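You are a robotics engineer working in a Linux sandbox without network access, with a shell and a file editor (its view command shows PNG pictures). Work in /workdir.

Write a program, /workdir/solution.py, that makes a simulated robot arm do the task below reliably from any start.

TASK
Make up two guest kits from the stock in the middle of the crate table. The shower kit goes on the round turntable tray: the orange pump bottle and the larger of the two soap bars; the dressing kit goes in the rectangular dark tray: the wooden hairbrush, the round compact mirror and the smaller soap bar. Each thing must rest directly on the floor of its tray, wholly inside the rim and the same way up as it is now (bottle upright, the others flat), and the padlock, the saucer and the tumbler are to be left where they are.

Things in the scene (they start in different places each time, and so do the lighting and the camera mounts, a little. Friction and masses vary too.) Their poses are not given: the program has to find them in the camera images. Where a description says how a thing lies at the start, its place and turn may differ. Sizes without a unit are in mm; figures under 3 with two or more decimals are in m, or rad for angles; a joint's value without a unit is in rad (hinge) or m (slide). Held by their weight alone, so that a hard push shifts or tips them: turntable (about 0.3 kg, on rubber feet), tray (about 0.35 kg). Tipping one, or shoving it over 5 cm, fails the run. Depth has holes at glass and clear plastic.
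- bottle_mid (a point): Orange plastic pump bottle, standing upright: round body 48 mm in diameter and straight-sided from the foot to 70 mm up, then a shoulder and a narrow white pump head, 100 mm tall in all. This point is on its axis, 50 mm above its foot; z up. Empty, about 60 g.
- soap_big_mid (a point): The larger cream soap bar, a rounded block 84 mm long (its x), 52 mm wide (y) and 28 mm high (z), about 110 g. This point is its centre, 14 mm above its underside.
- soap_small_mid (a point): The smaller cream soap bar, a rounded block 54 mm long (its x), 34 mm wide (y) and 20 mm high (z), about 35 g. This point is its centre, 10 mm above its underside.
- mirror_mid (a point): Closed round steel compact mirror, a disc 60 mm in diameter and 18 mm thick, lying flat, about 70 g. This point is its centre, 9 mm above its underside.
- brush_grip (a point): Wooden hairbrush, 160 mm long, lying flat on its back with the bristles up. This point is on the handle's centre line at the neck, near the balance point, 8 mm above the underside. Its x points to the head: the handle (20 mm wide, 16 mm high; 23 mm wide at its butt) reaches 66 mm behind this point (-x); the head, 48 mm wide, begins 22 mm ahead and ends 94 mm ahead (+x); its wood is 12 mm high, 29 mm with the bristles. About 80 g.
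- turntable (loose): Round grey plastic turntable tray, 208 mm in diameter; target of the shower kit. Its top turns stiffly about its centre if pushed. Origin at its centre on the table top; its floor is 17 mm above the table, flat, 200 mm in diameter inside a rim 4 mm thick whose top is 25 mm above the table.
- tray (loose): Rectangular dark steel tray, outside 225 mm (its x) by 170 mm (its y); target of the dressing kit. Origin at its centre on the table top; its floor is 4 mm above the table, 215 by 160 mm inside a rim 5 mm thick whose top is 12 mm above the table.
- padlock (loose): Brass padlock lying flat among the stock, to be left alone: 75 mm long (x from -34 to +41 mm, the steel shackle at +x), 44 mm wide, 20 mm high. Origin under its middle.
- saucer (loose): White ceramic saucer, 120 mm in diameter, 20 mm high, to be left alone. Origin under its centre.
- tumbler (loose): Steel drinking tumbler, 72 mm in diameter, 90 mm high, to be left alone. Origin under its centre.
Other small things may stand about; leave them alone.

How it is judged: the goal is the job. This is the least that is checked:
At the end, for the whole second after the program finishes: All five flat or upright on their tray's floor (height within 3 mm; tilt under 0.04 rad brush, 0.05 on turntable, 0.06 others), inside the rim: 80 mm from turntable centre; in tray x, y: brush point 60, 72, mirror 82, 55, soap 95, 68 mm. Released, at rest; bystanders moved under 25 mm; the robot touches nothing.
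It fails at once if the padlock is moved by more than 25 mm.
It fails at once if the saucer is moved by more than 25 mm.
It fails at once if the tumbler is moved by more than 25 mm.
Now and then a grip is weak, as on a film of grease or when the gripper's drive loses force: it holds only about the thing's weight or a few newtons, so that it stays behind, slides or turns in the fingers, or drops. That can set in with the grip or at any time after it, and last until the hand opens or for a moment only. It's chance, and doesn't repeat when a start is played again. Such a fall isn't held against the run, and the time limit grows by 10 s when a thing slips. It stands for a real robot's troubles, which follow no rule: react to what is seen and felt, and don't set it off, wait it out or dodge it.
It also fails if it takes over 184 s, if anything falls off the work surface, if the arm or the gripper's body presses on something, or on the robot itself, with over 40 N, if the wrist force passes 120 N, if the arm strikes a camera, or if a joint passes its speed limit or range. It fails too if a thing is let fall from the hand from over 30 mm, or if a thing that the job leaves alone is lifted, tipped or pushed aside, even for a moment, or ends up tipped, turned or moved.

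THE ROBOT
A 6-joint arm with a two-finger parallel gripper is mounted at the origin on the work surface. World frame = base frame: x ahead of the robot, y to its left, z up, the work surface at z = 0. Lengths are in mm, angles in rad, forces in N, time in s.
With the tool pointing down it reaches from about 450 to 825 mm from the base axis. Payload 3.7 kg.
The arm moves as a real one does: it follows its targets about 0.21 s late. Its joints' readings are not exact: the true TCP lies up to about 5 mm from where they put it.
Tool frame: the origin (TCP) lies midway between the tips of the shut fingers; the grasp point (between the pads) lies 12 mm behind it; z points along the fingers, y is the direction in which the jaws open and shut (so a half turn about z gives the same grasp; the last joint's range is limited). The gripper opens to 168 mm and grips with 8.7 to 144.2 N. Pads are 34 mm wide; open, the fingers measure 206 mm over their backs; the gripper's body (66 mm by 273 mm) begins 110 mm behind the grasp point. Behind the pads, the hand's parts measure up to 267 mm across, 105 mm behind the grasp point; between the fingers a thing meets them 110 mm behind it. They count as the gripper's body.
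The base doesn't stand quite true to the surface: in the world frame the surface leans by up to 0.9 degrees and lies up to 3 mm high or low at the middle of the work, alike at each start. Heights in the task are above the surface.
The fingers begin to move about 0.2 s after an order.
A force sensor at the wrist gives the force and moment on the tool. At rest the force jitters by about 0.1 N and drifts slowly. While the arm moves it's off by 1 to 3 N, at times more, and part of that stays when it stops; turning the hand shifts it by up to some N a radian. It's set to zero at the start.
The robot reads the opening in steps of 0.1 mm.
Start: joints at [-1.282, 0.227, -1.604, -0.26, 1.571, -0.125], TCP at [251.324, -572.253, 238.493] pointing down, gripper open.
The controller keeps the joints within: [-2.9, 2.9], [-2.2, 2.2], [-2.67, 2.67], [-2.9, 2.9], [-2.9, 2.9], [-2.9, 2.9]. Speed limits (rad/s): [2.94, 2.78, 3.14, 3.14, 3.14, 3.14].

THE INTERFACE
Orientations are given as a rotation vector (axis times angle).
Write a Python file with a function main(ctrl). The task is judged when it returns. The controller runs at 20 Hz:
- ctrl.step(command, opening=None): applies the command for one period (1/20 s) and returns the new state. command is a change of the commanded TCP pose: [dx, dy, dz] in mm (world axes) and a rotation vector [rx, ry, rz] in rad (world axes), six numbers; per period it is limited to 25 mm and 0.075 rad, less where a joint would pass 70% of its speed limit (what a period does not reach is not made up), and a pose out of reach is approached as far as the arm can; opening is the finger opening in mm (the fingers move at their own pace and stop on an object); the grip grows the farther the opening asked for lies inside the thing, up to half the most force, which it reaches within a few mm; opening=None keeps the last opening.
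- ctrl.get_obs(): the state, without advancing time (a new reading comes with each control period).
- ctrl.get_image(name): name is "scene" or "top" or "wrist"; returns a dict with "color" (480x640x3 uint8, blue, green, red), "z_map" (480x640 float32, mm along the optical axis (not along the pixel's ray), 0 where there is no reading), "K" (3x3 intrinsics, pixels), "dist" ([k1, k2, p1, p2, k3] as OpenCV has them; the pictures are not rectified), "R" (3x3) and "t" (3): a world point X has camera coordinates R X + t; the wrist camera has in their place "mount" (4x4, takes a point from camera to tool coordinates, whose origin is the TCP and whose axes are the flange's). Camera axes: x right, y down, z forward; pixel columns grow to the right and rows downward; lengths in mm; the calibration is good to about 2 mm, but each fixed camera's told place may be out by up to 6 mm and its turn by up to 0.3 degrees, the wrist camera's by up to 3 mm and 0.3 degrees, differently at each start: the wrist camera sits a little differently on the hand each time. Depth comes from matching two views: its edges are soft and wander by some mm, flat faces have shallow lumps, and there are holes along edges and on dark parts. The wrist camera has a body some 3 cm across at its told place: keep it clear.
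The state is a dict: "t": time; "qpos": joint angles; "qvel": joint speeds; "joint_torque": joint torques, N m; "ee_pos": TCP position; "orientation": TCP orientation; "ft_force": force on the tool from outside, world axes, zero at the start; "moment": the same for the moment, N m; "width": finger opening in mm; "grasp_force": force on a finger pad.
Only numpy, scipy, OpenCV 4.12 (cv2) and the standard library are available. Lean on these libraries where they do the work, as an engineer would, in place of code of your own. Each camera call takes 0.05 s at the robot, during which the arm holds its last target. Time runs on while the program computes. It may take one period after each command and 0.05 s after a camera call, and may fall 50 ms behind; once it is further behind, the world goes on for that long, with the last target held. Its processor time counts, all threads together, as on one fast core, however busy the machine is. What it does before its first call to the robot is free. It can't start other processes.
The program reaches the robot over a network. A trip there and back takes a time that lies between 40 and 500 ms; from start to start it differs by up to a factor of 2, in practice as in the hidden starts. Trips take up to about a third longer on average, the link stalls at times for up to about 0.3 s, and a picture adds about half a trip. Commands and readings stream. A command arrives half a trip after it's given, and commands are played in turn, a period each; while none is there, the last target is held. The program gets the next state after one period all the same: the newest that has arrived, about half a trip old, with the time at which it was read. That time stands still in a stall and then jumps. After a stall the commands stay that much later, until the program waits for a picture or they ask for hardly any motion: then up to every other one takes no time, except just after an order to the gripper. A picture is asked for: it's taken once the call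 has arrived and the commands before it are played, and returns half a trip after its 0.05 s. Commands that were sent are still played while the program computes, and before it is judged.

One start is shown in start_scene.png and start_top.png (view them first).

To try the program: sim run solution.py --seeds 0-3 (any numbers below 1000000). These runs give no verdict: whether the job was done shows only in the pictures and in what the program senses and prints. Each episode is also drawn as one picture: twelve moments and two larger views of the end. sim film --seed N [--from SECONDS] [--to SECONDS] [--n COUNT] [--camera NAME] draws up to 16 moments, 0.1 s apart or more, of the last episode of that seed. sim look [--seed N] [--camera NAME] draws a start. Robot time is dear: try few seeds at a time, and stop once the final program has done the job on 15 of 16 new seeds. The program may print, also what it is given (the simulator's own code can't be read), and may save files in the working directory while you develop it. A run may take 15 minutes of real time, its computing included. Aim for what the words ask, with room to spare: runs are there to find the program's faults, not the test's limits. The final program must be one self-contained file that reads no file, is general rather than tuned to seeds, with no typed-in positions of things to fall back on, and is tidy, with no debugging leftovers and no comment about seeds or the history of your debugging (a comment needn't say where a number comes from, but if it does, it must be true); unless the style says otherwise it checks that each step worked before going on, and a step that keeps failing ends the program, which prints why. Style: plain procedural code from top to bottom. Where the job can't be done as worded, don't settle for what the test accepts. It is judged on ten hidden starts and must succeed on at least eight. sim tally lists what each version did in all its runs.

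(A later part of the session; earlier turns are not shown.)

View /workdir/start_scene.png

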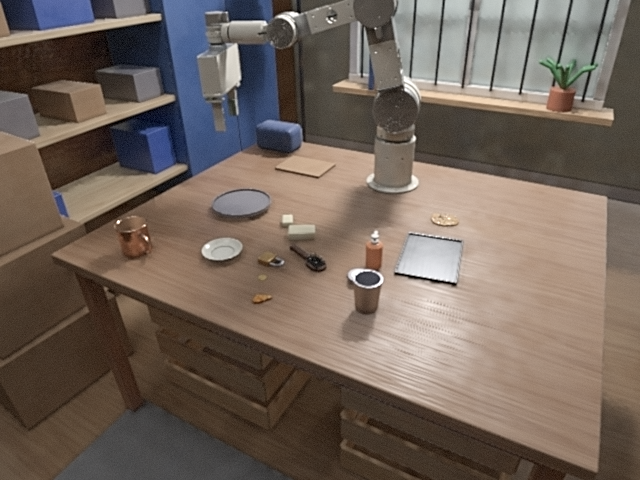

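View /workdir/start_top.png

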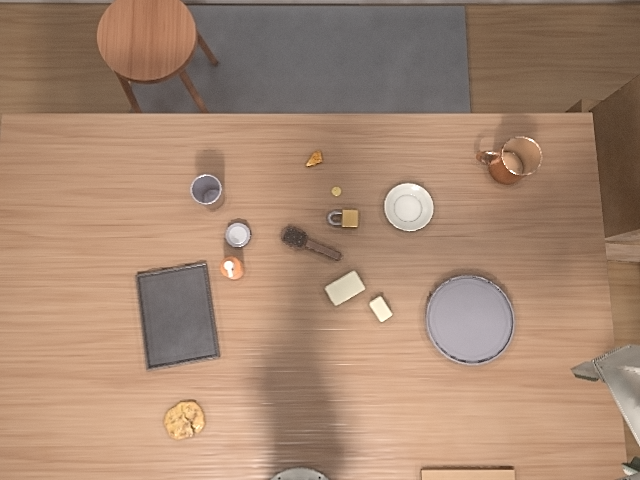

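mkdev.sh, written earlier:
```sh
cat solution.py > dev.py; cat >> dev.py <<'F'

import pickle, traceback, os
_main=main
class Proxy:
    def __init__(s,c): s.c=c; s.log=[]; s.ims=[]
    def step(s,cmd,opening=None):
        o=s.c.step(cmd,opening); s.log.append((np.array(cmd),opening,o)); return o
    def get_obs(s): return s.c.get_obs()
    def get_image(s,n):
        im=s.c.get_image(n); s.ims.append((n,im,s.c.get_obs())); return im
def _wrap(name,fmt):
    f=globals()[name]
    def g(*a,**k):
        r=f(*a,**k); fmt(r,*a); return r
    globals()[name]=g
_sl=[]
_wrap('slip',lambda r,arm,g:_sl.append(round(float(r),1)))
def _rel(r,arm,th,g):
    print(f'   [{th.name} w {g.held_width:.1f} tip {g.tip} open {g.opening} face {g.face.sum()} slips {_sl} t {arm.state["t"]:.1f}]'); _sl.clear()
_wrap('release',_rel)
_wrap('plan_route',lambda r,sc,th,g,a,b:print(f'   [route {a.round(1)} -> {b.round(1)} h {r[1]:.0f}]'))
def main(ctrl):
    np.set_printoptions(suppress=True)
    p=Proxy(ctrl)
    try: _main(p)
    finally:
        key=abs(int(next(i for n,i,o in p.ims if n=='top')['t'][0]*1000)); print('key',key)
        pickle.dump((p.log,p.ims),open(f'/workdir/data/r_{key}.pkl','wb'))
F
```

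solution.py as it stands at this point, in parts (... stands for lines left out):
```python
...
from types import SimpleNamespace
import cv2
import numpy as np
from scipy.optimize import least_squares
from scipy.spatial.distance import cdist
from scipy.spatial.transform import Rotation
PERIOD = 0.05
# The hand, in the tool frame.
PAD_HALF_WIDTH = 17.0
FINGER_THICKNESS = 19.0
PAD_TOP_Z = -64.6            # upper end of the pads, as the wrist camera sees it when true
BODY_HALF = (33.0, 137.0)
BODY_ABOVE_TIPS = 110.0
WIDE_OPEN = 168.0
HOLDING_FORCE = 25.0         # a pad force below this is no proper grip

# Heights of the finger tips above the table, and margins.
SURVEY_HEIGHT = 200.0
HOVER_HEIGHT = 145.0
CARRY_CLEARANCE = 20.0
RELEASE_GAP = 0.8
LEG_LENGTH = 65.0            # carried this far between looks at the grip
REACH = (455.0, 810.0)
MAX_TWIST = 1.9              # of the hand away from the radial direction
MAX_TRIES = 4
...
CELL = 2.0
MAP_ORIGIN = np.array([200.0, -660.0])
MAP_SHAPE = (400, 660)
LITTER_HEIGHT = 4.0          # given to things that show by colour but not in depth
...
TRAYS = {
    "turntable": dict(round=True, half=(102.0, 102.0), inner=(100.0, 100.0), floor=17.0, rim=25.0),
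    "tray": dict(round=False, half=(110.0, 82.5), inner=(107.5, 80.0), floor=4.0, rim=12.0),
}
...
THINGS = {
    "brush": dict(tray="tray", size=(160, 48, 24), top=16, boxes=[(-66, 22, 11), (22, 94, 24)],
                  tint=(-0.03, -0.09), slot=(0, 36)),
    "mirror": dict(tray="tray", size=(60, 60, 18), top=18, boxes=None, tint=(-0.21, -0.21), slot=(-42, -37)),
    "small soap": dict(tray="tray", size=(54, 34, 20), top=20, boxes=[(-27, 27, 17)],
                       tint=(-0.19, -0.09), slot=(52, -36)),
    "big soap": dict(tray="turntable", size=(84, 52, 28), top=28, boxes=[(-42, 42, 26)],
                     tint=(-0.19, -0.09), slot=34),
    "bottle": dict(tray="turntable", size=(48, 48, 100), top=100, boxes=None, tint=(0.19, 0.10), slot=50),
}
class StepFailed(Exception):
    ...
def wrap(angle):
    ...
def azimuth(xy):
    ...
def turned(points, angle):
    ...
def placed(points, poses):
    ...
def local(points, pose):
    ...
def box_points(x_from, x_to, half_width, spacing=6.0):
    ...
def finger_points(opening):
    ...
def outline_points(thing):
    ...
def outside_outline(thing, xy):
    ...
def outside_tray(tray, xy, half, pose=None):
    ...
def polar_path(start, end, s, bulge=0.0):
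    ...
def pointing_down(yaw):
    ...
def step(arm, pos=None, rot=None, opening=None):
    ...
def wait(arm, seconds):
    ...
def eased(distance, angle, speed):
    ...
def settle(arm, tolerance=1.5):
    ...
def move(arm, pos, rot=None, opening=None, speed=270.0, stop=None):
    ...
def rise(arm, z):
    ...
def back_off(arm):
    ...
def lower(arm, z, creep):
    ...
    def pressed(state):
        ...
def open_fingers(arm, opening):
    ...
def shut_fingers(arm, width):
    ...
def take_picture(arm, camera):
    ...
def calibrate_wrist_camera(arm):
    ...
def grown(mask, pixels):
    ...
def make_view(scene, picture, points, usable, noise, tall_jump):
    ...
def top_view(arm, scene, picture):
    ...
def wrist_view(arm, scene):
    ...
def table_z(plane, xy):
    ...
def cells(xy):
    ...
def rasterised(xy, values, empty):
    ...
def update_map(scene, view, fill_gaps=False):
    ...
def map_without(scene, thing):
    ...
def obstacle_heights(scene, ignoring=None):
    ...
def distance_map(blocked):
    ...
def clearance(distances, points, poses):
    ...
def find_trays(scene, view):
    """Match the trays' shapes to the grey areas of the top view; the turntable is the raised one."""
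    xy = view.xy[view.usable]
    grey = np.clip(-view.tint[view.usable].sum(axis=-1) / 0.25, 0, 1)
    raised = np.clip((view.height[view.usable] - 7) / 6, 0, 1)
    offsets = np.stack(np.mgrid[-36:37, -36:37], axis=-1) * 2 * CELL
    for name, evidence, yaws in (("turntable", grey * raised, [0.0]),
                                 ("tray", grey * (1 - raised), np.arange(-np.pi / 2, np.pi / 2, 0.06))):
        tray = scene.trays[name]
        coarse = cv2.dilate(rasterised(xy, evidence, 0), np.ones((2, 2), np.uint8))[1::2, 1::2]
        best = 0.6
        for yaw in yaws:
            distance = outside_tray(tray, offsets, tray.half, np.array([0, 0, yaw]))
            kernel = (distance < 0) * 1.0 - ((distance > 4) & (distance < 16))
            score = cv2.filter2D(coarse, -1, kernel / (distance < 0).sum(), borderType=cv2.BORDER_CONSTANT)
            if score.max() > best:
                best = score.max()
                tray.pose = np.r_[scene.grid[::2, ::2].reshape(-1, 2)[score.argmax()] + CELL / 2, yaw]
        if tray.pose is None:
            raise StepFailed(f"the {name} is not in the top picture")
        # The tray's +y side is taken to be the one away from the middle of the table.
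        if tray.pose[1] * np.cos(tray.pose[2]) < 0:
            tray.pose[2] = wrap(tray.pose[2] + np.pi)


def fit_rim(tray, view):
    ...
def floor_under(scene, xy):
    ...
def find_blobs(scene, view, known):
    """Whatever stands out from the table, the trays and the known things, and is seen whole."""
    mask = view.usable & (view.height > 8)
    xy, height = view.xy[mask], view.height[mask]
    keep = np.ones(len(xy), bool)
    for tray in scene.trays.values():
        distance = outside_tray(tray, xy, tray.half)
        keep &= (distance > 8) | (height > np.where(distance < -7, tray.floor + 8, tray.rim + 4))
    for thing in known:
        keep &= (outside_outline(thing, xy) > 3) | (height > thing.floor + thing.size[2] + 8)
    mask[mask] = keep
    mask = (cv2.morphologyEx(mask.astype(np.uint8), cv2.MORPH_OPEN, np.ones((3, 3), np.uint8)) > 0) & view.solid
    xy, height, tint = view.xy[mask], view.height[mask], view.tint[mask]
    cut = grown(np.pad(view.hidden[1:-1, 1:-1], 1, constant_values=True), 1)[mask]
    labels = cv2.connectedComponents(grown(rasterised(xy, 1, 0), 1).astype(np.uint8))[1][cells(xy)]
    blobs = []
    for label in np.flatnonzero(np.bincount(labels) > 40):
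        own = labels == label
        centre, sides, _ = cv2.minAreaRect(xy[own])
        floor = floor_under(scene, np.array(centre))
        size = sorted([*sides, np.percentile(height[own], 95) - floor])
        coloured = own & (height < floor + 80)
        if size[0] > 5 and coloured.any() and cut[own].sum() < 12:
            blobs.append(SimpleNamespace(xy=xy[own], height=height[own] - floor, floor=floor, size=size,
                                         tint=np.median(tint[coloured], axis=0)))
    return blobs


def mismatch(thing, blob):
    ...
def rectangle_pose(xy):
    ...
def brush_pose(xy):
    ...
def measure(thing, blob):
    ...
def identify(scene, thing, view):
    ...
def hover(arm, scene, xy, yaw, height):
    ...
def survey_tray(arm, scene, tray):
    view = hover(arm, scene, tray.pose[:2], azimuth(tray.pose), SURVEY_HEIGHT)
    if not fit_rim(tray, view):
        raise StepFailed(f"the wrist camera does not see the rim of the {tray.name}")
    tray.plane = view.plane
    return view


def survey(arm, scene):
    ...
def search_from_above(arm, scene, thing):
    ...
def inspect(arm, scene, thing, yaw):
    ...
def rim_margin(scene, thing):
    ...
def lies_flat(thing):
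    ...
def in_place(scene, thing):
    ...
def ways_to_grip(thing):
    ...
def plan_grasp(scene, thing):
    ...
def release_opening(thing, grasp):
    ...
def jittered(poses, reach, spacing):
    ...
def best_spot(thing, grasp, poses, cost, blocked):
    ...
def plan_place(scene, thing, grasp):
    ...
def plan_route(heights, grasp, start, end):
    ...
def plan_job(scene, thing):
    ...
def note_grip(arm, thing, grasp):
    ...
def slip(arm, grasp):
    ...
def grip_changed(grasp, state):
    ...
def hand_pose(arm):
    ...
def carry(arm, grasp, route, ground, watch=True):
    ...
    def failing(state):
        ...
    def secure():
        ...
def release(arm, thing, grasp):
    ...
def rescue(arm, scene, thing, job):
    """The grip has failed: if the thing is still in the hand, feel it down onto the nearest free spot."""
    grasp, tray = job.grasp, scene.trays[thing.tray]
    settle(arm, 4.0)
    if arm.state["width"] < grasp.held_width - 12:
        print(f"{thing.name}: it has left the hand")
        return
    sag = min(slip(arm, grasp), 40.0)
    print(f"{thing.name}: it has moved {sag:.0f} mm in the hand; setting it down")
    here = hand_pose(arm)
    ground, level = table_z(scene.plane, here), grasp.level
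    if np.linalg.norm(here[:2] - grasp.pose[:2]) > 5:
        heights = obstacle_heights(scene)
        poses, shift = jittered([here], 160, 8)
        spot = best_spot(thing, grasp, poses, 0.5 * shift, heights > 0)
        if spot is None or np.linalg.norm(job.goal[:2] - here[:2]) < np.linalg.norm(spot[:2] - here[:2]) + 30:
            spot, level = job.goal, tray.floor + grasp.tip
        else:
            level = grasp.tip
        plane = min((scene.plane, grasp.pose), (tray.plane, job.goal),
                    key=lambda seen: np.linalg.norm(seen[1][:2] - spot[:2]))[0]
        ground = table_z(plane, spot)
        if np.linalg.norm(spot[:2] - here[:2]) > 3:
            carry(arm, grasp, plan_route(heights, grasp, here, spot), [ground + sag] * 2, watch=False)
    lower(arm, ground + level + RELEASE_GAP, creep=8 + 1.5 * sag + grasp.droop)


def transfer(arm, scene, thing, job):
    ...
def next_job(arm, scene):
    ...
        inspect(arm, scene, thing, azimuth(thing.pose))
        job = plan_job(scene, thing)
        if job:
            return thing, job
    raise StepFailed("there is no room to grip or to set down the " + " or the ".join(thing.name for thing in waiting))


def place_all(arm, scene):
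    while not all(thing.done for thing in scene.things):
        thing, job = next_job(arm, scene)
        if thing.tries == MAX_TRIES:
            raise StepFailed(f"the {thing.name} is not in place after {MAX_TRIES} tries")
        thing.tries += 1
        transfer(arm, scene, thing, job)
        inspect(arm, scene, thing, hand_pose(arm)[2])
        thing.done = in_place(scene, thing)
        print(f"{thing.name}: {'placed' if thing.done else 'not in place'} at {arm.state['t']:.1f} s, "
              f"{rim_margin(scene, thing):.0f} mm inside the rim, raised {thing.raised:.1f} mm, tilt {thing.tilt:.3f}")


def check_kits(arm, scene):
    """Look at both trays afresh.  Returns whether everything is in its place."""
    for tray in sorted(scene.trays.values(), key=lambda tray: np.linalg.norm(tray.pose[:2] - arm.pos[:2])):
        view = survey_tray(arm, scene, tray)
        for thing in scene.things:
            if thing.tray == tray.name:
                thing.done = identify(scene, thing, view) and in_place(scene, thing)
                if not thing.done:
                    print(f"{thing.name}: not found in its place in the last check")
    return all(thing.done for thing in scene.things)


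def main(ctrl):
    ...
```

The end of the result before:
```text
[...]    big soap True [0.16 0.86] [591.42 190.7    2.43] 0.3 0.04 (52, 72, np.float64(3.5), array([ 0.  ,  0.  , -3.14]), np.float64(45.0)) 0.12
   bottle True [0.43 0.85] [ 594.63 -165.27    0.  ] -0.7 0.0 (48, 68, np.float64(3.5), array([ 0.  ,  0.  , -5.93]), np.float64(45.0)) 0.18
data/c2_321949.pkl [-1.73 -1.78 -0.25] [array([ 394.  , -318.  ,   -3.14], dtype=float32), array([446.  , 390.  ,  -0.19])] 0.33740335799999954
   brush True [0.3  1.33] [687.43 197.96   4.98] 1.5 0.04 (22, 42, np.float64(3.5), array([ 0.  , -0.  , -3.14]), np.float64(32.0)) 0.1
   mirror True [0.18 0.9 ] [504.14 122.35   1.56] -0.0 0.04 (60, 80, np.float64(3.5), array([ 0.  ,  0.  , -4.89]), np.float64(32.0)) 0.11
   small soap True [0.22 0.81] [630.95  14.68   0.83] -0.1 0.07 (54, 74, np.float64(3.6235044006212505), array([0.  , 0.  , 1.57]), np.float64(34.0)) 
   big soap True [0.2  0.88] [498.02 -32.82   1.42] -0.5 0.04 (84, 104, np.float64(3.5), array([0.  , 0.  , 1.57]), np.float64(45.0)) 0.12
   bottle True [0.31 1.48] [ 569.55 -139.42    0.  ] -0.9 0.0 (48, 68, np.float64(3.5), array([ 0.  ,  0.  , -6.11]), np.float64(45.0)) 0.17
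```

```bash
cd /workdir; python3 - <<'E'
s=open('solution.py').read()
a="        if size[0] > 5 and coloured.any() and cut[own].sum() < 12:"
assert a in s
s=s.replace(a,"        if size[0] > 5 and coloured.any() and cut[own].sum() < 12 and np.hypot(*centre) < REACH[1] + 50:")
s=s.replace("and the known things, and is seen whole.","and the known things, is seen whole and is in reach.")
open('solution.py','w').write(s)
E
sh mkdev.sh; time sim run dev.py --seeds 1-4
```

```text
seed 1: ran (123.32 s, 2.94 s of it while the program computed)
  peaks (forces smoothed over 0.04 s; joint_speed as a share of its limit): {'wrist_N': 2.8, 'joint_speed': 0.4}
  printed:
       [mirror [444.  -44.9   6.2] -> [374.1 294.4   1.5] h 50 held [-0.   0.  -3.7] droop 0]
    mirror: the grip is failing at 14.5 s
    mirror: it has moved 0 mm in the hand; setting it down
       [mirror w 58.7 tip 3.5 open 80 face 4234 slips [0.5, 0.5, 0.5] t 17.5]
    mirror: not in place at 19.4 s, -262 mm inside the rim, raised 0.2 mm, tilt 0.003
       [mirror [451.6  12.6   6.2] -> [374.1 294.4   1.5] h 50 held [ 0.   0.  -5.9] droop 0]
       [mirror w 58.7 tip 3.5 open 80 face 4233 slips [0.5, 0.5, 0.5, 0.5, 0.5, 0.5] t 31.2]
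    mirror: placed at 33.1 s, 16 mm inside the rim, raised 0.1 mm, tilt 0.003
       [small soap [700.9  -5.3   0.1] -> [465.6 287.9   1.5] h 33 held [-0.  0.  0.] droop 0]
       [small soap w 33.7 tip 3.5 open 54 face 2384 slips [0.5, 0.4, 0.5, 0.5, 0.5, 0.5, 0.5, 0.5] t 48.3]
    small soap: placed at 50.3 s, 16 mm inside the rim, raised 0.1 mm, tilt 0.005
       [big soap [498.8 171.1   0.2] -> [ 424.8 -402.4    5.5] h 46 held [-0.  0.  0.] droop 0]
    big soap: the grip is failing at 57.0 s
    big soap: it has moved 0 mm in the hand; setting it down
       [big soap w 51.8 tip 3.5 open 72 face 6655 slips [0.5] t 59.8]
    big soap: not in place at 61.7 s, -499 mm inside the rim, raised 0.1 mm, tilt 0.004
       [big soap [499.  171.8   0.2] -> [ 424.8 -402.4    5.5] h 46 held [-0.  0.  0.] droop 0]
       [big soap w 52.0 tip 3.5 open 72 face 6702 slips [0.5, 0.5, 0.5, 0.5, 0.5, 0.5, 0.5, 0.5, 0.5, 0.5, 0.5] t 77.3]
    big soap: placed at 79.2 s, 20 mm inside the rim, raised 0.4 mm, tilt 0.005
       [bottle [621.9 -33.8   0. ] -> [ 357.  -353.4    5.8] h 46 held [ 0.  0. -0.] droop 0]
       [bottle w 47.0 tip 3.5 open 68 face 2610 slips [0.5, 0.5, 0.5, 0.5, 0.5, 0.5, 0.5, 0.5] t 94.2]
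    bottle: placed at 96.1 s, 26 mm inside the rim, raised 0.3 mm, tilt 0.000
       [brush [ 563.  -186.7    1.2] -> [409.5 363.4  -0. ] h 45 held [0. 0. 0.] droop 0]
       [brush w 19.6 tip 3.5 open 42 face 5739 slips [0.5, 0.5, 0.5, 0.6, 0.5, 0.5, 0.5, 0.6, 0.5, 0.6, 0.5, 0.6] t 114.7]
    brush: placed at 116.9 s, 20 mm inside the rim, raised 1.3 mm, tilt 0.010
    Both kits are made up, at 121.7 s.
    key 7109
seed 2: ran (106.94 s, 2.09 s of it while the program computed)
  peaks (forces smoothed over 0.04 s; joint_speed as a share of its limit): {'wrist_N': 2.64, 'joint_speed': 0.39}
  printed:
       [brush [566.7  -3.6   4.8] -> [ 406.5 -343.9    6.1] h 33 held [0. 0. 0.] droop 0]
       [brush w 19.7 tip 3.5 open 42 face 5749 slips [0.6, 0.5, 0.6, 0.6, 0.6, 0.6, 0.5] t 22.3]
    brush: placed at 24.5 s, 26 mm inside the rim, raised 1.0 mm, tilt 0.005
       [mirror [456.3 190.9   6.7] -> [ 473.  -289.6    4.5] h 36 held [ 0.   0.  -5.6] droop 0]
       [mirror w 58.8 tip 3.5 open 80 face 4180 slips [0.5, 0.5, 0.5, 0.5, 0.5, 0.5, 0.5, 0.5, 0.5, 0.5] t 41.7]
    mirror: placed at 43.7 s, 14 mm inside the rim, raised 0.2 mm, tilt 0.006
       [small soap [665.1  39.    4.9] -> [ 379.1 -271.1    4.5] h 33 held [ 0.   0.  -3.1] droop 0]
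       [small soap w 33.7 tip 3.5 open 54 face 2321 slips [0.5, 0.4, 0.4, 0.5, 0.5, 0.5, 0.5, 0.5] t 59.2]
    small soap: placed at 61.4 s, 16 mm inside the rim, raised 0.0 mm, tilt 0.007
       [big soap [446.8   2.1   5.7] -> [436.3 374.5   0.3] h 46 held [ 0.   0.  -3.1] droop 0]
       [big soap w 51.8 tip 3.5 open 72 face 6582 slips [0.5, 0.5, 0.5, 0.5, 0.5, 0.5, 0.5, 0.5, 0.5, 0.5] t 77.8]
    big soap: placed at 79.7 s, 18 mm inside the rim, raised 0.5 mm, tilt 0.001
       [bottle [ 643.6 -168.8    6.1] -> [353.1 365.1   0. ] h 67 held [ 0.   0.  -6.1] droop 0]
       [bottle w 46.9 tip 3.5 open 68 face 2423 slips [0.5, 0.5, 0.5, 0.5, 0.5, 0.5, 0.5, 0.5, 0.5, 0.5, 0.5] t 98.4]
    bottle: placed at 100.3 s, 26 mm inside the rim, raised 0.5 mm, tilt 0.000
    Both kits are made up, at 105.3 s.
    key 28181
seed 3: ran (100.47 s, 1.7 s of it while the program computed)
  peaks (forces smoothed over 0.04 s; joint_speed as a share of its limit): {'wrist_N': 3.23, 'joint_speed': 0.59}
  printed:
       [brush [494.7  -1.7   1.5] -> [358.5 298.   -0.1] h 49 held [0. 0. 0.] droop 0]
       [brush w 19.6 tip 3.5 open 42 face 5794 slips [0.6, 0.6, 0.6, 0.6, 0.6, 0.5, 0.6] t 20.5]
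    brush: placed at 22.6 s, 26 mm inside the rim, raised 1.0 mm, tilt 0.007
       [mirror [673.7  -5.7   6.3] -> [332.6 245.1   1.4] h 41 held [-0.  0. -4.] droop 0]
       [mirror w 58.8 tip 3.5 open 80 face 4304 slips [0.5, 0.5, 0.5, 0.5, 0.5, 0.5, 0.5, 0.5] t 37.9]
    mirror: placed at 39.9 s, 26 mm inside the rim, raised 0.1 mm, tilt 0.004
       [small soap [604.2  46.1   5.5] -> [413.7 222.9   1.4] h 34 held [ 0.   0.  -3.1] droop 0]
       [small soap w 33.7 tip 3.5 open 54 face 2369 slips [0.5, 0.5, 0.5, 0.5, 0.5, 0.5] t 54.3]
    small soap: placed at 56.4 s, 17 mm inside the rim, raised 0.0 mm, tilt 0.009
       [big soap [595.2 194.3   5.6] -> [ 358.7 -454.1    4.5] h 45 held [ 0.   0.  -3.1] droop 0]
       [big soap w 51.8 tip 3.5 open 72 face 6688 slips [0.5, 0.5, 0.5, 0.5, 0.4, 0.5, 0.5, 0.5, 0.5, 0.5, 0.5, 0.5] t 75.2]
    big soap: placed at 77.1 s, 20 mm inside the rim, raised 0.3 mm, tilt 0.002
       [bottle [ 597.1 -164.3    5.9] -> [ 367.4 -371.9    4.7] h 45 held [ 0.   0.  -5.9] droop 0]
       [bottle w 46.9 tip 3.5 open 68 face 2573 slips [0.5, 0.5, 0.5, 0.5, 0.5, 0.5, 0.5] t 92.2]
    bottle: placed at 94.0 s, 27 mm inside the rim, raised 0.0 mm, tilt 0.000
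    Both kits are made up, at 98.9 s.
    key 7182
seed 4: ran (97.16 s, 2.12 s of it while the program computed)
  peaks (forces smoothed over 0.04 s; joint_speed as a share of its limit): {'wrist_N': 3.18, 'joint_speed': 0.38}
  printed:
       [brush [ 632.3 -129.6    6.2] -> [ 579.3 -351.4    6.1] h 33 held [ 0.  -0.  -3.1] droop 0]
       [brush w 19.7 tip 3.5 open 42 face 2364 slips [0.5, 0.5, 0.5, 0.5, 0.5] t 20.7]
    brush: placed at 22.9 s, 27 mm inside the rim, raised 1.1 mm, tilt 0.008
       [mirror [462.5 -24.7   6.3] -> [ 613.5 -293.2    4.6] h 33 held [-0.   0.  -4.5] droop 0]
       [mirror w 58.8 tip 3.5 open 80 face 4157 slips [0.5, 0.5, 0.5, 0.5, 0.5, 0.4] t 36.4]
    mirror: placed at 38.5 s, 18 mm inside the rim, raised 0.2 mm, tilt 0.002
       [small soap [529.9 108.7   5.3] -> [ 523.2 -274.8    4.6] h 33 held [ 0.   0.  -3.1] droop 0]
       [small soap w 33.7 tip 3.5 open 54 face 2344 slips [0.5, 0.5, 0.5, 0.5, 0.5, 0.5, 0.5] t 53.1]
    small soap: placed at 55.3 s, 13 mm inside the rim, raised 0.0 mm, tilt 0.003
       [big soap [452.7 204.7   1.4] -> [617.  398.6   0.8] h 46 held [-0.  0.  0.] droop 0]
       [big soap w 52.0 tip 3.5 open 72 face 6243 slips [0.5, 0.5, 0.5, 0.5, 0.5, 0.5] t 71.2]
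    big soap: placed at 73.2 s, 19 mm inside the rim, raised 0.4 mm, tilt 0.004
       [bottle [631.6  27.8   0.2] -> [549.4 348.8   0.5] h 46 held [ 0.   0.  -0.2] droop 0]
       [bottle w 46.9 tip 3.5 open 68 face 2226 slips [0.5, 0.5, 0.5, 0.5, 0.5, 0.5, 0.5, 0.4] t 89.0]
    bottle: placed at 91.0 s, 26 mm inside the rim, raised 0.5 mm, tilt 0.000
    Both kits are made up, at 95.5 s.
    key 7247
seed 1 drawn, picture: /workdir/pics/film_16_1.png
seed 2 drawn, picture: /workdir/pics/film_16_2.png
seed 3 drawn, picture: /workdir/pics/film_16_3.png
seed 4 drawn, picture: /workdir/pics/film_16_4.png
4 run

real	2m13.333s
user	0m0.031s
sys	0m0.008s
```

```bash
cd /workdir; python3 - <<'E'
import pickle,numpy as np,cv2
np.set_printoptions(precision=1,suppress=True)
L=pickle.load(open('data/r_7109.pkl','rb'))
for a,b in((13.9,17.6),(56.2,57.6)):
  for c,op,o in L:
    if a<o['t']<b and (o['t']<a+1.2 or int(o['t']*20)%4==0): print(round(o['t'],2),c[:3],o['ee_pos'],round(o['width'],1),round(o['grasp_force'],1),o['ft_force'])
for k in (7109,28181,7182,7247):
    L=pickle.load(open(f'data/r_{k}.pkl','rb')); q=np.array([o['qpos'] for _,_,o in L]); print(q.min(0),q.max(0), min(np.hypot(*o['ee_pos'][:2]) for _,_,o in L), np.percentile([o['grasp_force'] for _,_,o in L if o['grasp_force']>5],[1,5,50]))
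im=[cv2.imread(f'pics/film_16_{i}.png')[675:] for i in (1,2,3,4)]
cv2.imwrite('pics/m.png',np.vstack(im))
E
```

View /workdir/pics/m.png

```text
13.93 [ 1.1  6.7 -0. ] [443.5 -44.6  27.9] 58.7 72.1 [ 0.2  0.3 -1. ]
13.98 [ 1.1  7.5 -0. ] [443.8 -43.8  28. ] 58.7 72.1 [ 0.1 -0.1 -0.6]
14.03 [ 1.   7.8 -0. ] [444.2 -42.2  28.1] 58.7 72.1 [-0.1 -0.9 -1.2]
14.08 [ 0.8  7.5 -0. ] [445.2 -38.3  28.5] 58.7 72.1 [ 0.9 -0.8 -0.7]
14.13 [ 0.6  6.8 -0. ] [446.3 -33.3  28.8] 58.7 72.1 [ 0.5 -0.5 -0.6]
14.18 [ 0.4  5.5 -0. ] [447.2 -28.3  28.9] 58.7 72.1 [1.3 0.2 1. ]
14.23 [ 0.2  3.7 -0. ] [448.3 -20.2  28.9] 58.7 72.1 [-0.1  0.1  1. ]
14.28 [ 0.1  1.3 -0. ] [449.1 -13.   28.8] 58.7 72.1 [ 0.1  1.  -0.1]
14.48 [0. 0. 0.] [450.7   8.2  28.4] 59.6 14.0 [-0.1  3.  -1.3]
14.53 [0. 0. 0.] [450.8   9.8  28.4] 59.6 14.0 [ 0.   2.5 -0.9]
14.57 [0. 0. 0.] [450.9  10.8  28.4] 59.6 13.9 [ 0.1  2.1 -0.9]
14.78 [0. 0. 0.] [451.1  11.4  28.5] 59.6 13.9 [ 0.5  1.  -0.9]
14.82 [0. 0. 0.] [451.1  11.5  28.5] 59.6 13.9 [ 0.4  0.9 -0.7]
14.88 [0. 0. 0.] [451.1  11.6  28.5] 59.6 13.9 [ 0.4  1.1 -0.6]
14.93 [ 0.   0.  -1.1] [451.1  11.7  28.5] 59.6 13.9 [ 0.2  1.2 -0.8]
14.98 [ 0.   0.  -2.5] [451.1  11.8  28.5] 59.6 13.9 [ 0.3  1.1 -0.7]
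15.03 [ 0.  0. -3.] [451.1  11.9  28.4] 59.6 13.9 [ 0.4  0.8 -0.6]
15.08 [ 0.   0.  -2.5] [451.   12.1  28.2] 59.6 13.9 [-0.1  1.  -0.9]
15.23 [ 0.   0.  -0.2] [452.7  12.   25.3] 59.6 13.9 [ 0.5  1.2 -0.2]
15.43 [ 0.   0.  -0.2] [450.2  12.4  17.4] 59.6 13.9 [-0.   0.9 -1.1]
15.63 [ 0.   0.  -0.2] [451.4  12.2  17.5] 59.6 13.9 [ 0.3  0.9 -0.8]
15.82 [ 0.   0.  -0.2] [451.3  12.3  16.3] 59.6 13.9 [ 0.2  1.2 -1. ]
16.02 [ 0.   0.  -0.2] [451.1  12.3  15.1] 59.6 13.9 [ 0.1  1.1 -0.7]
16.23 [ 0.   0.  -0.2] [451.1  12.3  14.1] 59.6 13.9 [-0.   1.1 -0.7]
16.43 [ 0.   0.  -0.2] [451.1  12.3  13. ] 59.6 13.9 [ 0.2  1.  -0.7]
16.62 [ 0.   0.  -0.2] [451.1  12.3  12.1] 59.6 13.9 [ 0.2  1.1 -0.7]
16.83 [ 0.   0.  -0.2] [451.1  12.3  11. ] 59.6 13.9 [ 0.3  1.1 -1. ]
17.02 [0. 0. 0.] [451.1  12.3  10.1] 59.6 13.9 [ 0.1  1.  -0.6]
17.23 [0. 0. 0.] [451.   12.3   9.5] 59.6 13.9 [ 0.1  1.2 -0.9]
17.43 [0. 0. 0.] [451.2  12.3   9.6] 66.9 0.0 [0.3 1.1 0.1]
56.25 [0. 0. 0.] [498.9 171.1   8.5] 72.0 0.0 [0.3 1.  0.2]
56.3 [0. 0. 0.] [498.8 171.1   8.5] 72.0 0.0 [0.1 1.1 0.2]
56.36 [0. 0. 0.] [498.8 171.1   8.4] 72.0 0.0 [0.3 1.2 0.3]
56.41 [0. 0. 0.] [498.8 171.1   8.4] 69.5 0.0 [0.3 1.2 0.2]
56.46 [0. 0. 0.] [498.8 171.1   8.4] 63.5 0.0 [0.4 1.1 0.2]
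56.51 [0. 0. 0.] [498.8 171.1   8.3] 56.4 0.0 [0.3 1.1 0.2]
56.56 [0. 0. 0.] [498.8 171.1   8.3] 51.8 72.0 [0.6 1.2 0.3]
56.61 [0. 0. 0.] [498.8 171.1   8.3] 51.8 72.0 [0.2 1.1 0.8]
56.65 [0. 0. 0.] [498.8 171.1   8.3] 51.8 72.0 [0.2 1.1 0.8]
56.71 [0. 0. 0.] [498.8 171.1   8.3] 51.8 72.0 [0.2 1.1 0.8]
56.89 [0.  0.  1.2] [498.8 171.1   8.3] 51.8 72.0 [0.1 1.2 0.9]
56.95 [0.  0.  3.2] [498.8 171.1   8.3] 51.8 40.8 [0.4 1.  0.5]
56.99 [0.  0.  4.4] [498.8 171.1   8.3] 52.0 23.7 [0.2 1.2 0.3]
57.04 [0. 0. 0.] [498.8 171.1   8.3] 52.0 21.5 [ 1.   1.1 -0.1]
57.09 [0. 0. 0.] [498.2 171.    8.4] 52.0 21.2 [ 0.6  1.1 -1.6]
57.14 [0. 0. 0.] [497.4 170.9   9.2] 52.0 21.2 [-0.2  0.9 -2.5]
57.19 [0. 0. 0.] [497.4 170.9  11.3] 52.0 21.2 [ 0.2  1.9 -2. ]
57.25 [0. 0. 0.] [498.2 171.   14.2] 52.0 21.2 [ 0.1  1.6 -1.1]
57.44 [0. 0. 0.] [498.7 171.1  17.1] 52.0 21.2 [ 0.2  1.2 -1. ]
[-1.3 -0.2 -2.5 -1.2  1.6 -1.7] [ 0.6  0.8 -1.5 -0.2  1.6  0.6] 443.5825751954382 [13.9 13.9 72. ]
[-1.3 -0.2 -2.5 -1.2  1.6 -0.7] [ 0.6  0.7 -1.6 -0.2  1.6  1.4] 444.21038077196175 [72.  72.  72.1]
[-1.3 -0.3 -2.6 -1.3  1.6 -1.7] [ 0.5  0.7 -1.6 -0.2  1.6  0.9] 408.63380431591554 [71.8 71.8 72.1]
[-1.3 -0.1 -2.4 -1.2  1.6 -1.1] [ 0.5  0.8 -1.3 -0.2  1.6  1.1] 460.68145698624136 [71.4 71.4 72.1]
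```

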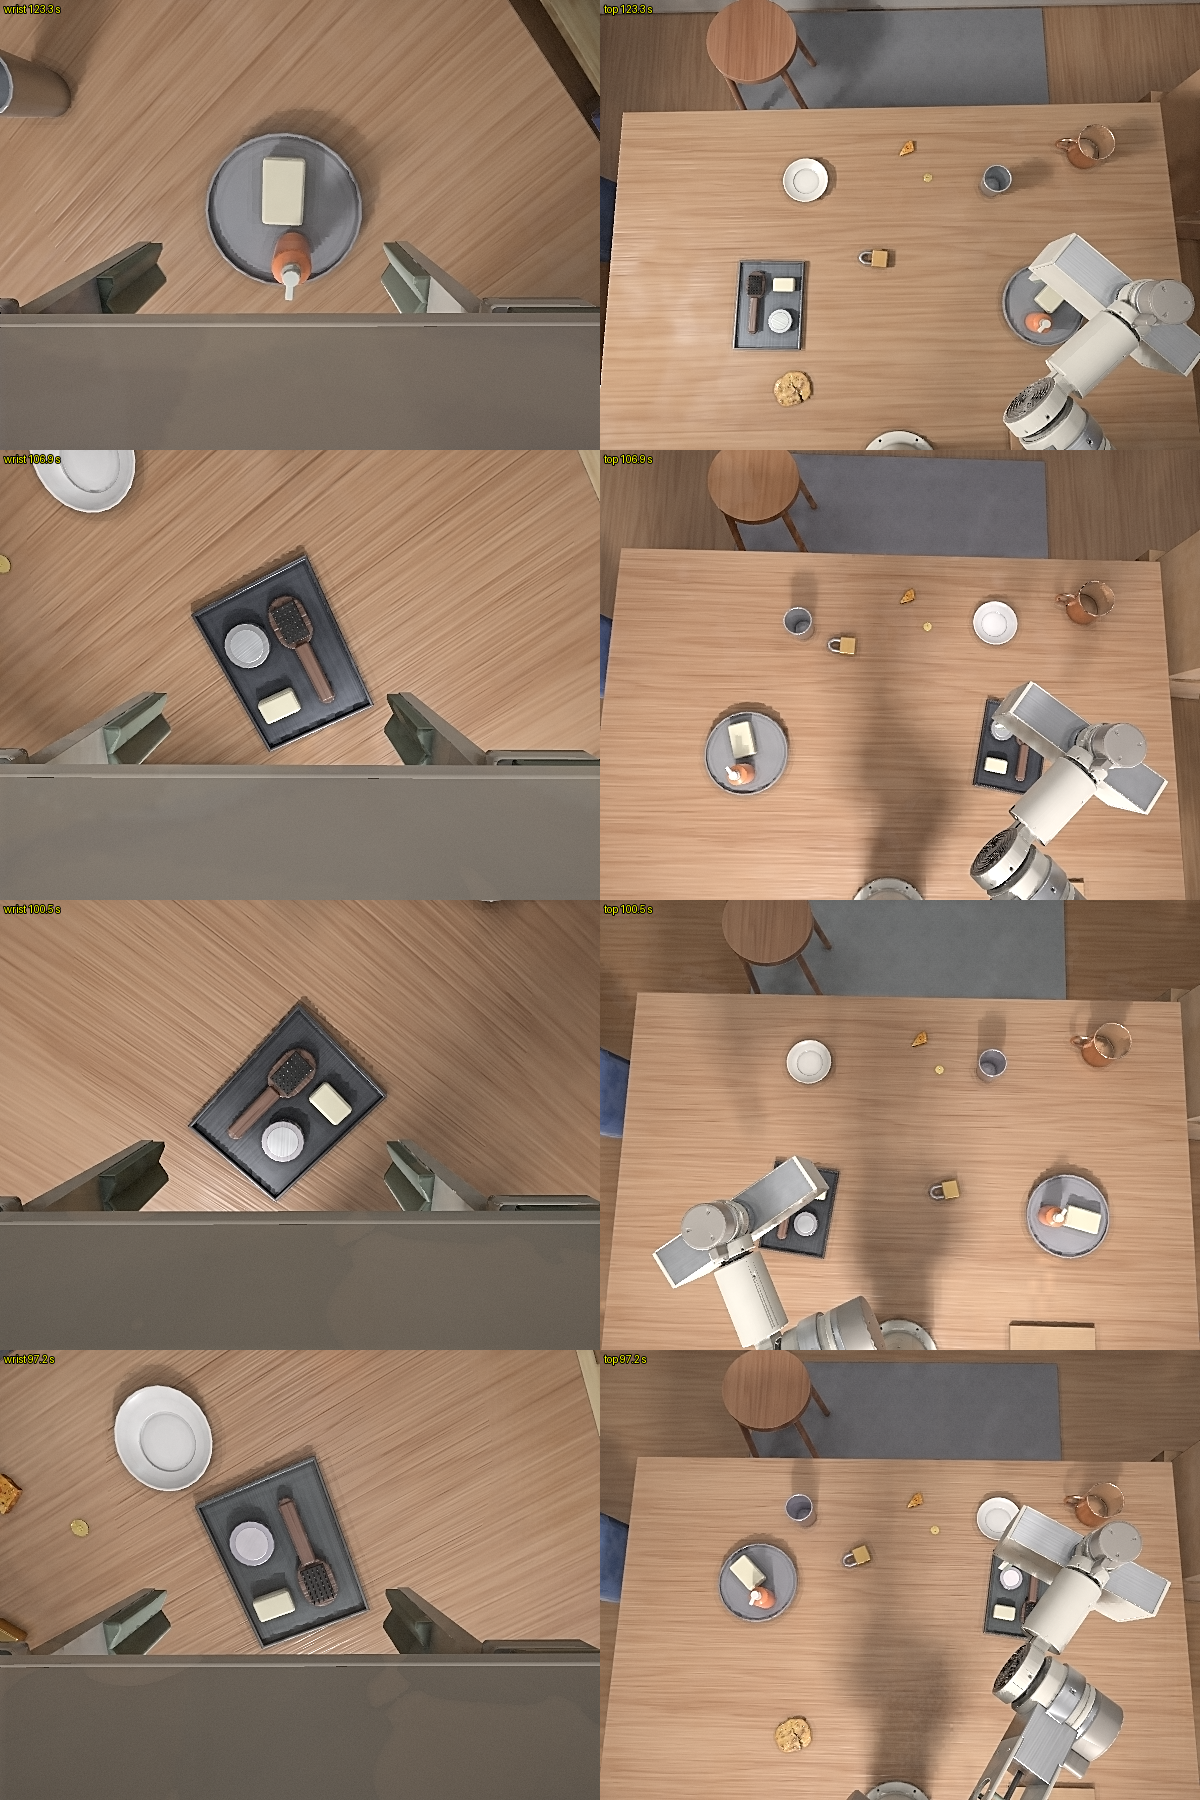

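```bash
cd /workdir; python3 - <<'E'
import pickle,numpy as np
from scipy.optimize import least_squares
D=np.array([[np.hypot(*o['ee_pos'][:2]),o['ee_pos'][2],o['qpos'][2]] for k in (7109,28181,7182,7247) for _,_,o in pickle.load(open(f'data/r_{k}.pkl','rb'))])
f=lambda p,r,z:((np.sqrt(r*r-78**2)-p[0])**2+(z-p[1])**2-p[2]*1e5)/(p[3]*1e5)
r=least_squares(lambda p:f(p,D[:,0],D[:,1])-np.cos(D[:,2]),[100,0,3,3]);print(r.x,abs(r.fun).max())
for z in (8,50,150,205): print(z,[(R,round(float(np.arccos(np.clip(f(r.x,R,z),-1,1))),2)) for R in (370,380,390,400,410,430,780,810)])
s=open('solution.py').read()
def R(a,b):
    global s
    assert s.count(a)==1,(a,s.count(a)); s=s.replace(a,b)
R("HOLDING_FORCE = 25.0 ","HOLDING_FORCE = 40.0 ")
R("""    view = hover(arm, scene, tray.pose[:2], azimuth(tray.pose), SURVEY_HEIGHT)""","""    # The hand hides what lies far behind it, so stand a little short of the centre.
    yaw = azimuth(tray.pose)
    view = hover(arm, scene, tray.pose[:2] - turned(np.array([40.0, 0.0]), yaw), yaw, SURVEY_HEIGHT)""")
R("""        # The tray's +y side is taken to be the one away from the middle of the table.
        if tray.pose[1] * np.cos(tray.pose[2]) < 0:
            tray.pose[2] = wrap(tray.pose[2] + np.pi)""","""    # The brush's side of the tray is the one away from the stock, unless that puts a slot too near the base.
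    tray = scene.trays["tray"]
    if tray.pose[1] * np.cos(tray.pose[2]) < 0:
        tray.pose[2] += np.pi
    slots = np.array([thing.slot for thing in scene.things if thing.tray == "tray"], float)
    if np.linalg.norm(placed(slots, tray.pose), axis=1).min() < REACH[0] - 25:
        tray.pose[2] += np.pi""")
R("""        view = survey_tray(arm, scene, tray)
        for thing in scene.things:
            if thing.tray == tray.name:
                thing.done = identify(scene, thing, view) and in_place(scene, thing)
                if not thing.done:
                    print(f"{thing.name}: not found in its place in the last check")""","""        view = survey_tray(arm, scene, tray)
        for thing in scene.things:
            if thing.tray == tray.name and not (identify(scene, thing, view) and in_place(scene, thing)):
                check_placed(arm, scene, thing, azimuth(thing.pose))""")
R("""        inspect(arm, scene, thing, hand_pose(arm)[2])
        thing.done = in_place(scene, thing)
        print(f"{thing.name}: {'placed' if thing.done else 'not in place'} at {arm.state['t']:.1f} s, "
              f"{rim_margin(scene, thing):.0f} mm inside the rim, raised {thing.raised:.1f} mm, tilt {thing.tilt:.3f}")
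""","""        check_placed(arm, scene, thing, hand_pose(arm)[2])
""")
R("def place_all(",'''def check_placed(arm, scene, thing, yaw):
    inspect(arm, scene, thing, yaw)
    thing.done = in_place(scene, thing)
    print(f"{thing.name}: {'placed' if thing.done else 'not in place'} at {arm.state['t']:.1f} s, "
          f"{rim_margin(scene, thing):.0f} mm inside the rim, raised {thing.raised:.1f} mm, tilt {thing.tilt:.3f}")
    if thing.name == "bottle" and thing.raised < -20:
        raise StepFailed("the bottle has fallen over, and this program cannot stand it up")


def place_all(''')
R("""            carry(arm, grasp, plan_route(heights, grasp, here, spot), [ground + sag] * 2, watch=False)""",
"""            lift = np.clip(1.5 * sag - CARRY_CLEARANCE + 6, 0, 25)
            carry(arm, grasp, plan_route(heights, grasp, here, spot), [ground + lift] * 2, watch=False)""")
open('solution.py','w').write(s)
E
cat > inj_rim.txt <<'E'

_pp,_tr=plan_place,transfer
_rng=np.random.default_rng()
def transfer(arm,scene,thing,job):
    tray=scene.trays[thing.tray]
    if thing.tries==1 and thing.name!='bottle':
        d=np.array([0,-np.sign(tray.pose[1])])
        if tray.round: xy=tray.pose[:2]+d*(102+_rng.uniform(-5,18))
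        else:
            side=-np.sign(tray.pose[1]*np.cos(tray.pose[2])); xy=placed(np.array([[_rng.uniform(-30,30),side*(82.5+_rng.uniform(-9,9))]]),tray.pose)[0]
        goal=np.r_[xy,azimuth(xy)+_rng.uniform(-1.2,1.2)]
        job.goal=goal; job.route=plan_route(obstacle_heights(scene,thing),job.grasp,job.grasp.pose,goal)
        f=tray.floor; tray.floor=tray.rim+3; print('   [INJECT rim]')
        _tr(arm,scene,thing,job); tray.floor=f
    else: _tr(arm,scene,thing,job)
E
cat > inj_drop.txt <<'E'

_tr,_st=transfer,step
_rng=np.random.default_rng(); _S=dict(on=False,n=0)
def transfer(arm,scene,thing,job):
    _S.update(on=thing.tries==1 and thing.name!='small soap',job=job,d=_rng.uniform(25,70),n=0,z=table_z(scene.plane,job.grasp.pose)); _tr(arm,scene,thing,job)
def step(arm,pos=None,rot=None,opening=None):
    if _S['on'] and arm.state['grasp_force']>40 and np.linalg.norm(arm.pos[:2]-_S['job'].grasp.pose[:2])>_S['d'] and arm.pos[2]-_S['z']<31:
        _S.update(on=False,n=5); print('   [INJECT drop]')
    if _S['n']:
        _S['n']-=1; g=_S['job'].grasp; opening=g.held_width+4 if _S['n'] else max(g.width-22,0)
    return _st(arm,pos,rot,opening)
E
sh mkdev.sh; cat dev.py inj_rim.txt > dev_rim.py; cat dev.py inj_drop.txt > dev_drop.py
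sim run dev_rim.py --seeds 5-6; sim run dev_drop.py --seeds 7
```

```text
[230.96654491  -2.77503531   2.17065087   2.17357516] 0.011284674604057937
8 [(370, 2.74), (380, 2.71), (390, 2.67), (400, 2.64), (410, 2.61), (430, 2.55), (780, 1.19), (810, 1.02)]
50 [(370, 2.71), (380, 2.68), (390, 2.65), (400, 2.62), (410, 2.59), (430, 2.53), (780, 1.18), (810, 1.0)]
150 [(370, 2.52), (380, 2.5), (390, 2.48), (400, 2.45), (410, 2.43), (430, 2.38), (780, 1.07), (810, 0.89)]
205 [(370, 2.38), (380, 2.36), (390, 2.34), (400, 2.32), (410, 2.3), (430, 2.25), (780, 0.97), (810, 0.76)]
seed 5: ran (149.85 s, 3.13 s of it while the program computed)
  peaks (forces smoothed over 0.04 s; joint_speed as a share of its limit): {'wrist_N': 10.89, 'joint_speed': 0.52}
  printed:
       [brush [689.5 198.8   8.1] -> [468.9 413.3  -0.2] h 33 held [ 0.  -0.  -3.1] droop 0]
       [INJECT rim]
       [brush w 19.6 tip 3.5 open 42 face 2333 slips [0.5, 0.5, 0.5, 0.5, 0.5, 0.5] t 19.7]
    brush: not in place at 21.9 s, -71 mm inside the rim, raised 10.9 mm, tilt 0.066
       [brush [451.7 291.9   0.2] -> [470.1 412.1  -0.2] h 38 held [ 0.  -0.  -3.1] droop 6]
    brush: it met the floor early
       [brush w 20.0 tip 4.334999580724745 open 42 face 2459 slips [0.5, 0.5, 0.5] t 32.9]
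    brush: placed at 35.0 s, 25 mm inside the rim, raised 1.1 mm, tilt 0.012
       [mirror [507.2 119.9   6.6] -> [402.9 358.3   1.4] h 36 held [-0.   0.  -3.7] droop 0]
       [INJECT rim]
       [mirror w 58.8 tip 3.5 open 80 face 4229 slips [0.5, 0.5, 0.5, 0.5, 0.5] t 47.2]
    mirror: not in place at 49.0 s, -16 mm inside the rim, raised 5.7 mm, tilt 0.203
       [mirror [447.9 319.2   6.8] -> [401.6 357.9   1.4] h 43 held [-0.  0. -4.] droop 6]
    mirror: it met the floor early
       [mirror w 58.5 tip 6.84757242207041 open 80 face 4291 slips [0.5, 0.5] t 61.2]
    mirror: placed at 63.0 s, 12 mm inside the rim, raised 0.1 mm, tilt 0.004
       [small soap [633.5  13.4  -0.8] -> [489.6 344.    1.4] h 41 held [0.  0.  1.6] droop 0]
       [INJECT rim]
       [small soap w 53.7 tip 3.5 open 74 face 2380 slips [0.5, 0.5, 0.5, 0.5, 0.5, 0.5, 0.5] t 78.1]
    small soap: not in place at 80.2 s, -28 mm inside the rim, raised 11.9 mm, tilt 0.010
       [small soap [458.7 298.2   5.7] -> [493.2 339.9   1.4] h 34 held [ 0.   0.  -3.1] droop 0]
       [small soap w 33.7 tip 3.5472099688573344 open 54 face 2403 slips [0.5, 0.5, 0.5] t 94.0]
    small soap: placed at 96.1 s, 15 mm inside the rim, raised -0.0 mm, tilt 0.009
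       [big soap [501.9 -30.9   1.4] -> [ 363.  -316.1    0. ] h 45 held [-0.  0.  0.] droop 0]
       [INJECT rim]
       [big soap w 51.8 tip 3.5 open 72 face 6224 slips [0.5, 0.5, 0.5, 0.5, 0.5] t 108.6]
    big soap: not in place at 112.3 s, -89 mm inside the rim, raised 0.0 mm, tilt 0.001
       [big soap [ 377.8 -162.2    4.7] -> [ 387.4 -348.5    4.5] h 46 held [ 0.   0.  -1.6] droop 0]
       [big soap w 83.8 tip 3.5 open 104 face 7369 slips [0.5, 0.5, 0.5, 0.4] t 124.0]
    big soap: placed at 125.7 s, 25 mm inside the rim, raised 0.3 mm, tilt 0.001
       [bottle [ 572.1 -140.4    6.1] -> [ 440.7 -290.4    0.5] h 46 held [ 0.   0.  -6.1] droop 0]
       [bottle w 47.0 tip 3.5 open 68 face 2206 slips [0.5, 0.5, 0.4, 0.5, 0.5, 0.4, 0.5] t 140.9]
    bottle: placed at 142.8 s, 24 mm inside the rim, raised 0.2 mm, tilt 0.000
    Both kits are made up, at 148.1 s.
    key 7451
seed 6: ran (166.63 s, 3.23 s of it while the program computed)
  peaks (forces smoothed over 0.04 s; joint_speed as a share of its limit): {'wrist_N': 8.53, 'joint_speed': 0.41}
  printed:
       [brush [655.1 -26.5   5.8] -> [ 524.5 -432.4    6.2] h 41 held [ 0.  -0.  -3.1] droop 0]
       [INJECT rim]
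       [brush w 19.6 tip 3.5 open 42 face 2657 slips [0.5, 0.5, 0.5, 0.5, 0.5, 0.5, 0.5] t 20.4]
    brush: not in place at 22.7 s, -89 mm inside the rim, raised 13.4 mm, tilt 0.117
       [brush [ 490.4 -324.6    4.6] -> [ 523.6 -432.8    6.2] h 43 held [ 0.  -0.  -3.1] droop 11]
    brush: the grip is failing at 28.4 s
    brush: it has moved 1 mm in the hand; setting it down
       [brush w 19.6 tip 2.044576310803823 open 42 face 2617 slips [0.5] t 29.2]
    brush: not in place at 31.3 s, -91 mm inside the rim, raised 13.2 mm, tilt 0.118
       [brush [ 489.7 -323.7    4.6] -> [ 523.8 -432.4    6.2] h 44 held [ 0.  -0.  -3.1] droop 11]
    brush: the grip is failing at 37.0 s
    brush: it has moved 1 mm in the hand; setting it down
       [brush w 19.6 tip 2.240756482054323 open 42 face 2709 slips [0.5] t 37.8]
    brush: not in place at 39.9 s, -91 mm inside the rim, raised 13.4 mm, tilt 0.113
       [brush [ 489.1 -323.9    4.6] -> [ 523.5 -432.9    6.2] h 44 held [ 0.  -0.  -3.1] droop 11]
    brush: the grip is failing at 47.3 s
    brush: it has moved 4 mm in the hand; setting it down
       [brush w 19.6 tip 2.2346433059587554 open 42 face 2607 slips [0.5, 3.5] t 51.6]
    brush: placed at 53.7 s, 25 mm inside the rim, raised 0.9 mm, tilt 0.006
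       [mirror [ 689.1 -163.4    6.1] -> [ 555.  -371.2    4.6] h 33 held [ 0.   0.  -5.6] droop 0]
       [INJECT rim]
       [mirror w 58.8 tip 3.5 open 80 face 4324 slips [0.5, 0.5, 0.5, 0.5, 0.5] t 65.8]
    mirror: not in place at 68.8 s, -64 mm inside the rim, raised 6.1 mm, tilt 0.211
       [mirror [ 508.3 -286.4    4.6] -> [ 554.5 -370.8    4.6] h 39 held [-0.   0.  -3.5] droop 6]
    mirror: it met the floor early
       [mirror w 58.7 tip 3.3663648021031953 open 80 face 3954 slips [0.5, 0.5, 0.5, 0.5, 0.5, 0.5] t 83.7]
    mirror: placed at 85.6 s, 16 mm inside the rim, raised 0.1 mm, tilt 0.003
       [small soap [ 501.3 -105.4    1.1] -> [ 464.2 -361.7    4.6] h 36 held [-0.  0.  0.] droop 0]
       [INJECT rim]
       [small soap w 33.7 tip 3.5 open 54 face 2411 slips [0.5, 0.4, 0.5, 0.5, 0.5] t 99.8]
    small soap: not in place at 102.1 s, 3 mm inside the rim, raised -0.1 mm, tilt 0.009
       [small soap [ 497.7 -339.9    6.2] -> [ 464.6 -353.6    4.6] h 43 held [ 8.1  0.  -3.1] droop 0]
       [small soap w 33.3 tip 12.5 open 54 face 2277 slips [0.5, 0.5, 0.5, 0.5, 0.5] t 113.6]
    small soap: placed at 115.6 s, 16 mm inside the rim, raised -0.0 mm, tilt 0.007
       [big soap [ 411.4 -171.7    6. ] -> [514.4 300.4   0.5] h 45 held [ 0.   0.  -3.1] droop 0]
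       [INJECT rim]
       [big soap w 51.8 tip 3.5 open 72 face 6792 slips [0.5, 0.5, 0.5, 0.5, 0.5, 0.5, 0.5] t 129.5]
    big soap: not in place at 133.0 s, -102 mm inside the rim, raised -0.0 mm, tilt 0.003
       [big soap [504.7 130.1   5.2] -> [451.8 283.5   0. ] h 46 held [ 0.   0.  -3.1] droop 0]
       [big soap w 51.8 tip 3.5 open 72 face 6833 slips [0.5, 0.5, 0.5, 0.5] t 145.3]
    big soap: placed at 147.2 s, 21 mm inside the rim, raised 0.3 mm, tilt 0.003
       [bottle [615.1 156.7   0.2] -> [533.4 296.2   0.3] h 46 held [ 0.   0.  -0.2] droop 0]
       [bottle w 46.9 tip 3.5 open 68 face 2703 slips [0.5, 0.5, 0.5, 0.5, 0.5] t 159.0]
    bottle: placed at 160.8 s, 26 mm inside the rim, raised 0.2 mm, tilt 0.000
    Both kits are made up, at 165.0 s.
    key 29662
seed 5 drawn, picture: /workdir/pics/film_18_5.png
seed 6 drawn, picture: /workdir/pics/film_18_6.png
2 run
seed 7: ran (90.97 s, 1.68 s of it while the program computed)
  peaks (forces smoothed over 0.04 s; joint_speed as a share of its limit): {'wrist_N': 20.02, 'joint_speed': 0.51}
  printed:
       [brush [672.2   0.9   5.8] -> [416.3 423.6   0.1] h 40 held [0. 0. 0.] droop 0]
       [INJECT drop]
    brush: the grip is failing at 15.3 s
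    brush: it has moved 35 mm in the hand; setting it down
       [brush w 19.7 tip 3.5 open 42 face 4920 slips [0.6, 8.4, 35.3] t 18.8]
    brush: not in place at 21.0 s, -357 mm inside the rim, raised 1.0 mm, tilt 0.001
       [brush [669.9  49.4   5.9] -> [416.3 423.6   0.1] h 42 held [0. 0. 0.] droop 0]
       [brush w 19.7 tip 3.5 open 42 face 5204 slips [0.5, 0.6, 0.5, 0.6, 0.6, 0.6, 0.6, 0.6, 0.6] t 36.1]
    brush: placed at 38.3 s, 26 mm inside the rim, raised 1.0 mm, tilt 0.007
       [mirror [477.3 111.6   6.6] -> [400.5 356.9   1.7] h 33 held [ 0.   0.  -5.6] droop 0]
       [INJECT drop]
    mirror: the grip is failing at 46.3 s
    mirror: it has moved 21 mm in the hand; setting it down
       [mirror w 58.7 tip 3.5 open 80 face 4260 slips [0.4, 0.5, 21.2] t 49.6]
    mirror: not in place at 51.5 s, -191 mm inside the rim, raised 0.2 mm, tilt 0.003
       [mirror [445.2 153.3   6.6] -> [400.5 359.9   1.7] h 33 held [ 0.   0.  -5.9] droop 0]
       [mirror w 58.8 tip 3.5 open 80 face 4262 slips [0.5, 0.5, 0.5, 0.5, 0.5] t 63.2]
    mirror: placed at 65.2 s, 19 mm inside the rim, raised 0.2 mm, tilt 0.005
       [small soap [537.4 201.7   5.4] -> [491.3 363.4   1.7] h 34 held [ 0.   0.  -3.1] droop 0]
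       [small soap w 33.7 tip 3.5 open 54 face 2380 slips [0.5, 0.5, 0.5, 0.5, 0.5] t 80.8]
    small soap: placed at 82.9 s, 15 mm inside the rim, raised 0.1 mm, tilt 0.003
    Stopped: the arm does not reach [ 646. -183.  153.]; it is at [448. 299. 154.].
    key 12972
seed 7 drawn, picture: /workdir/pics/film_19_7.png
1 run
```

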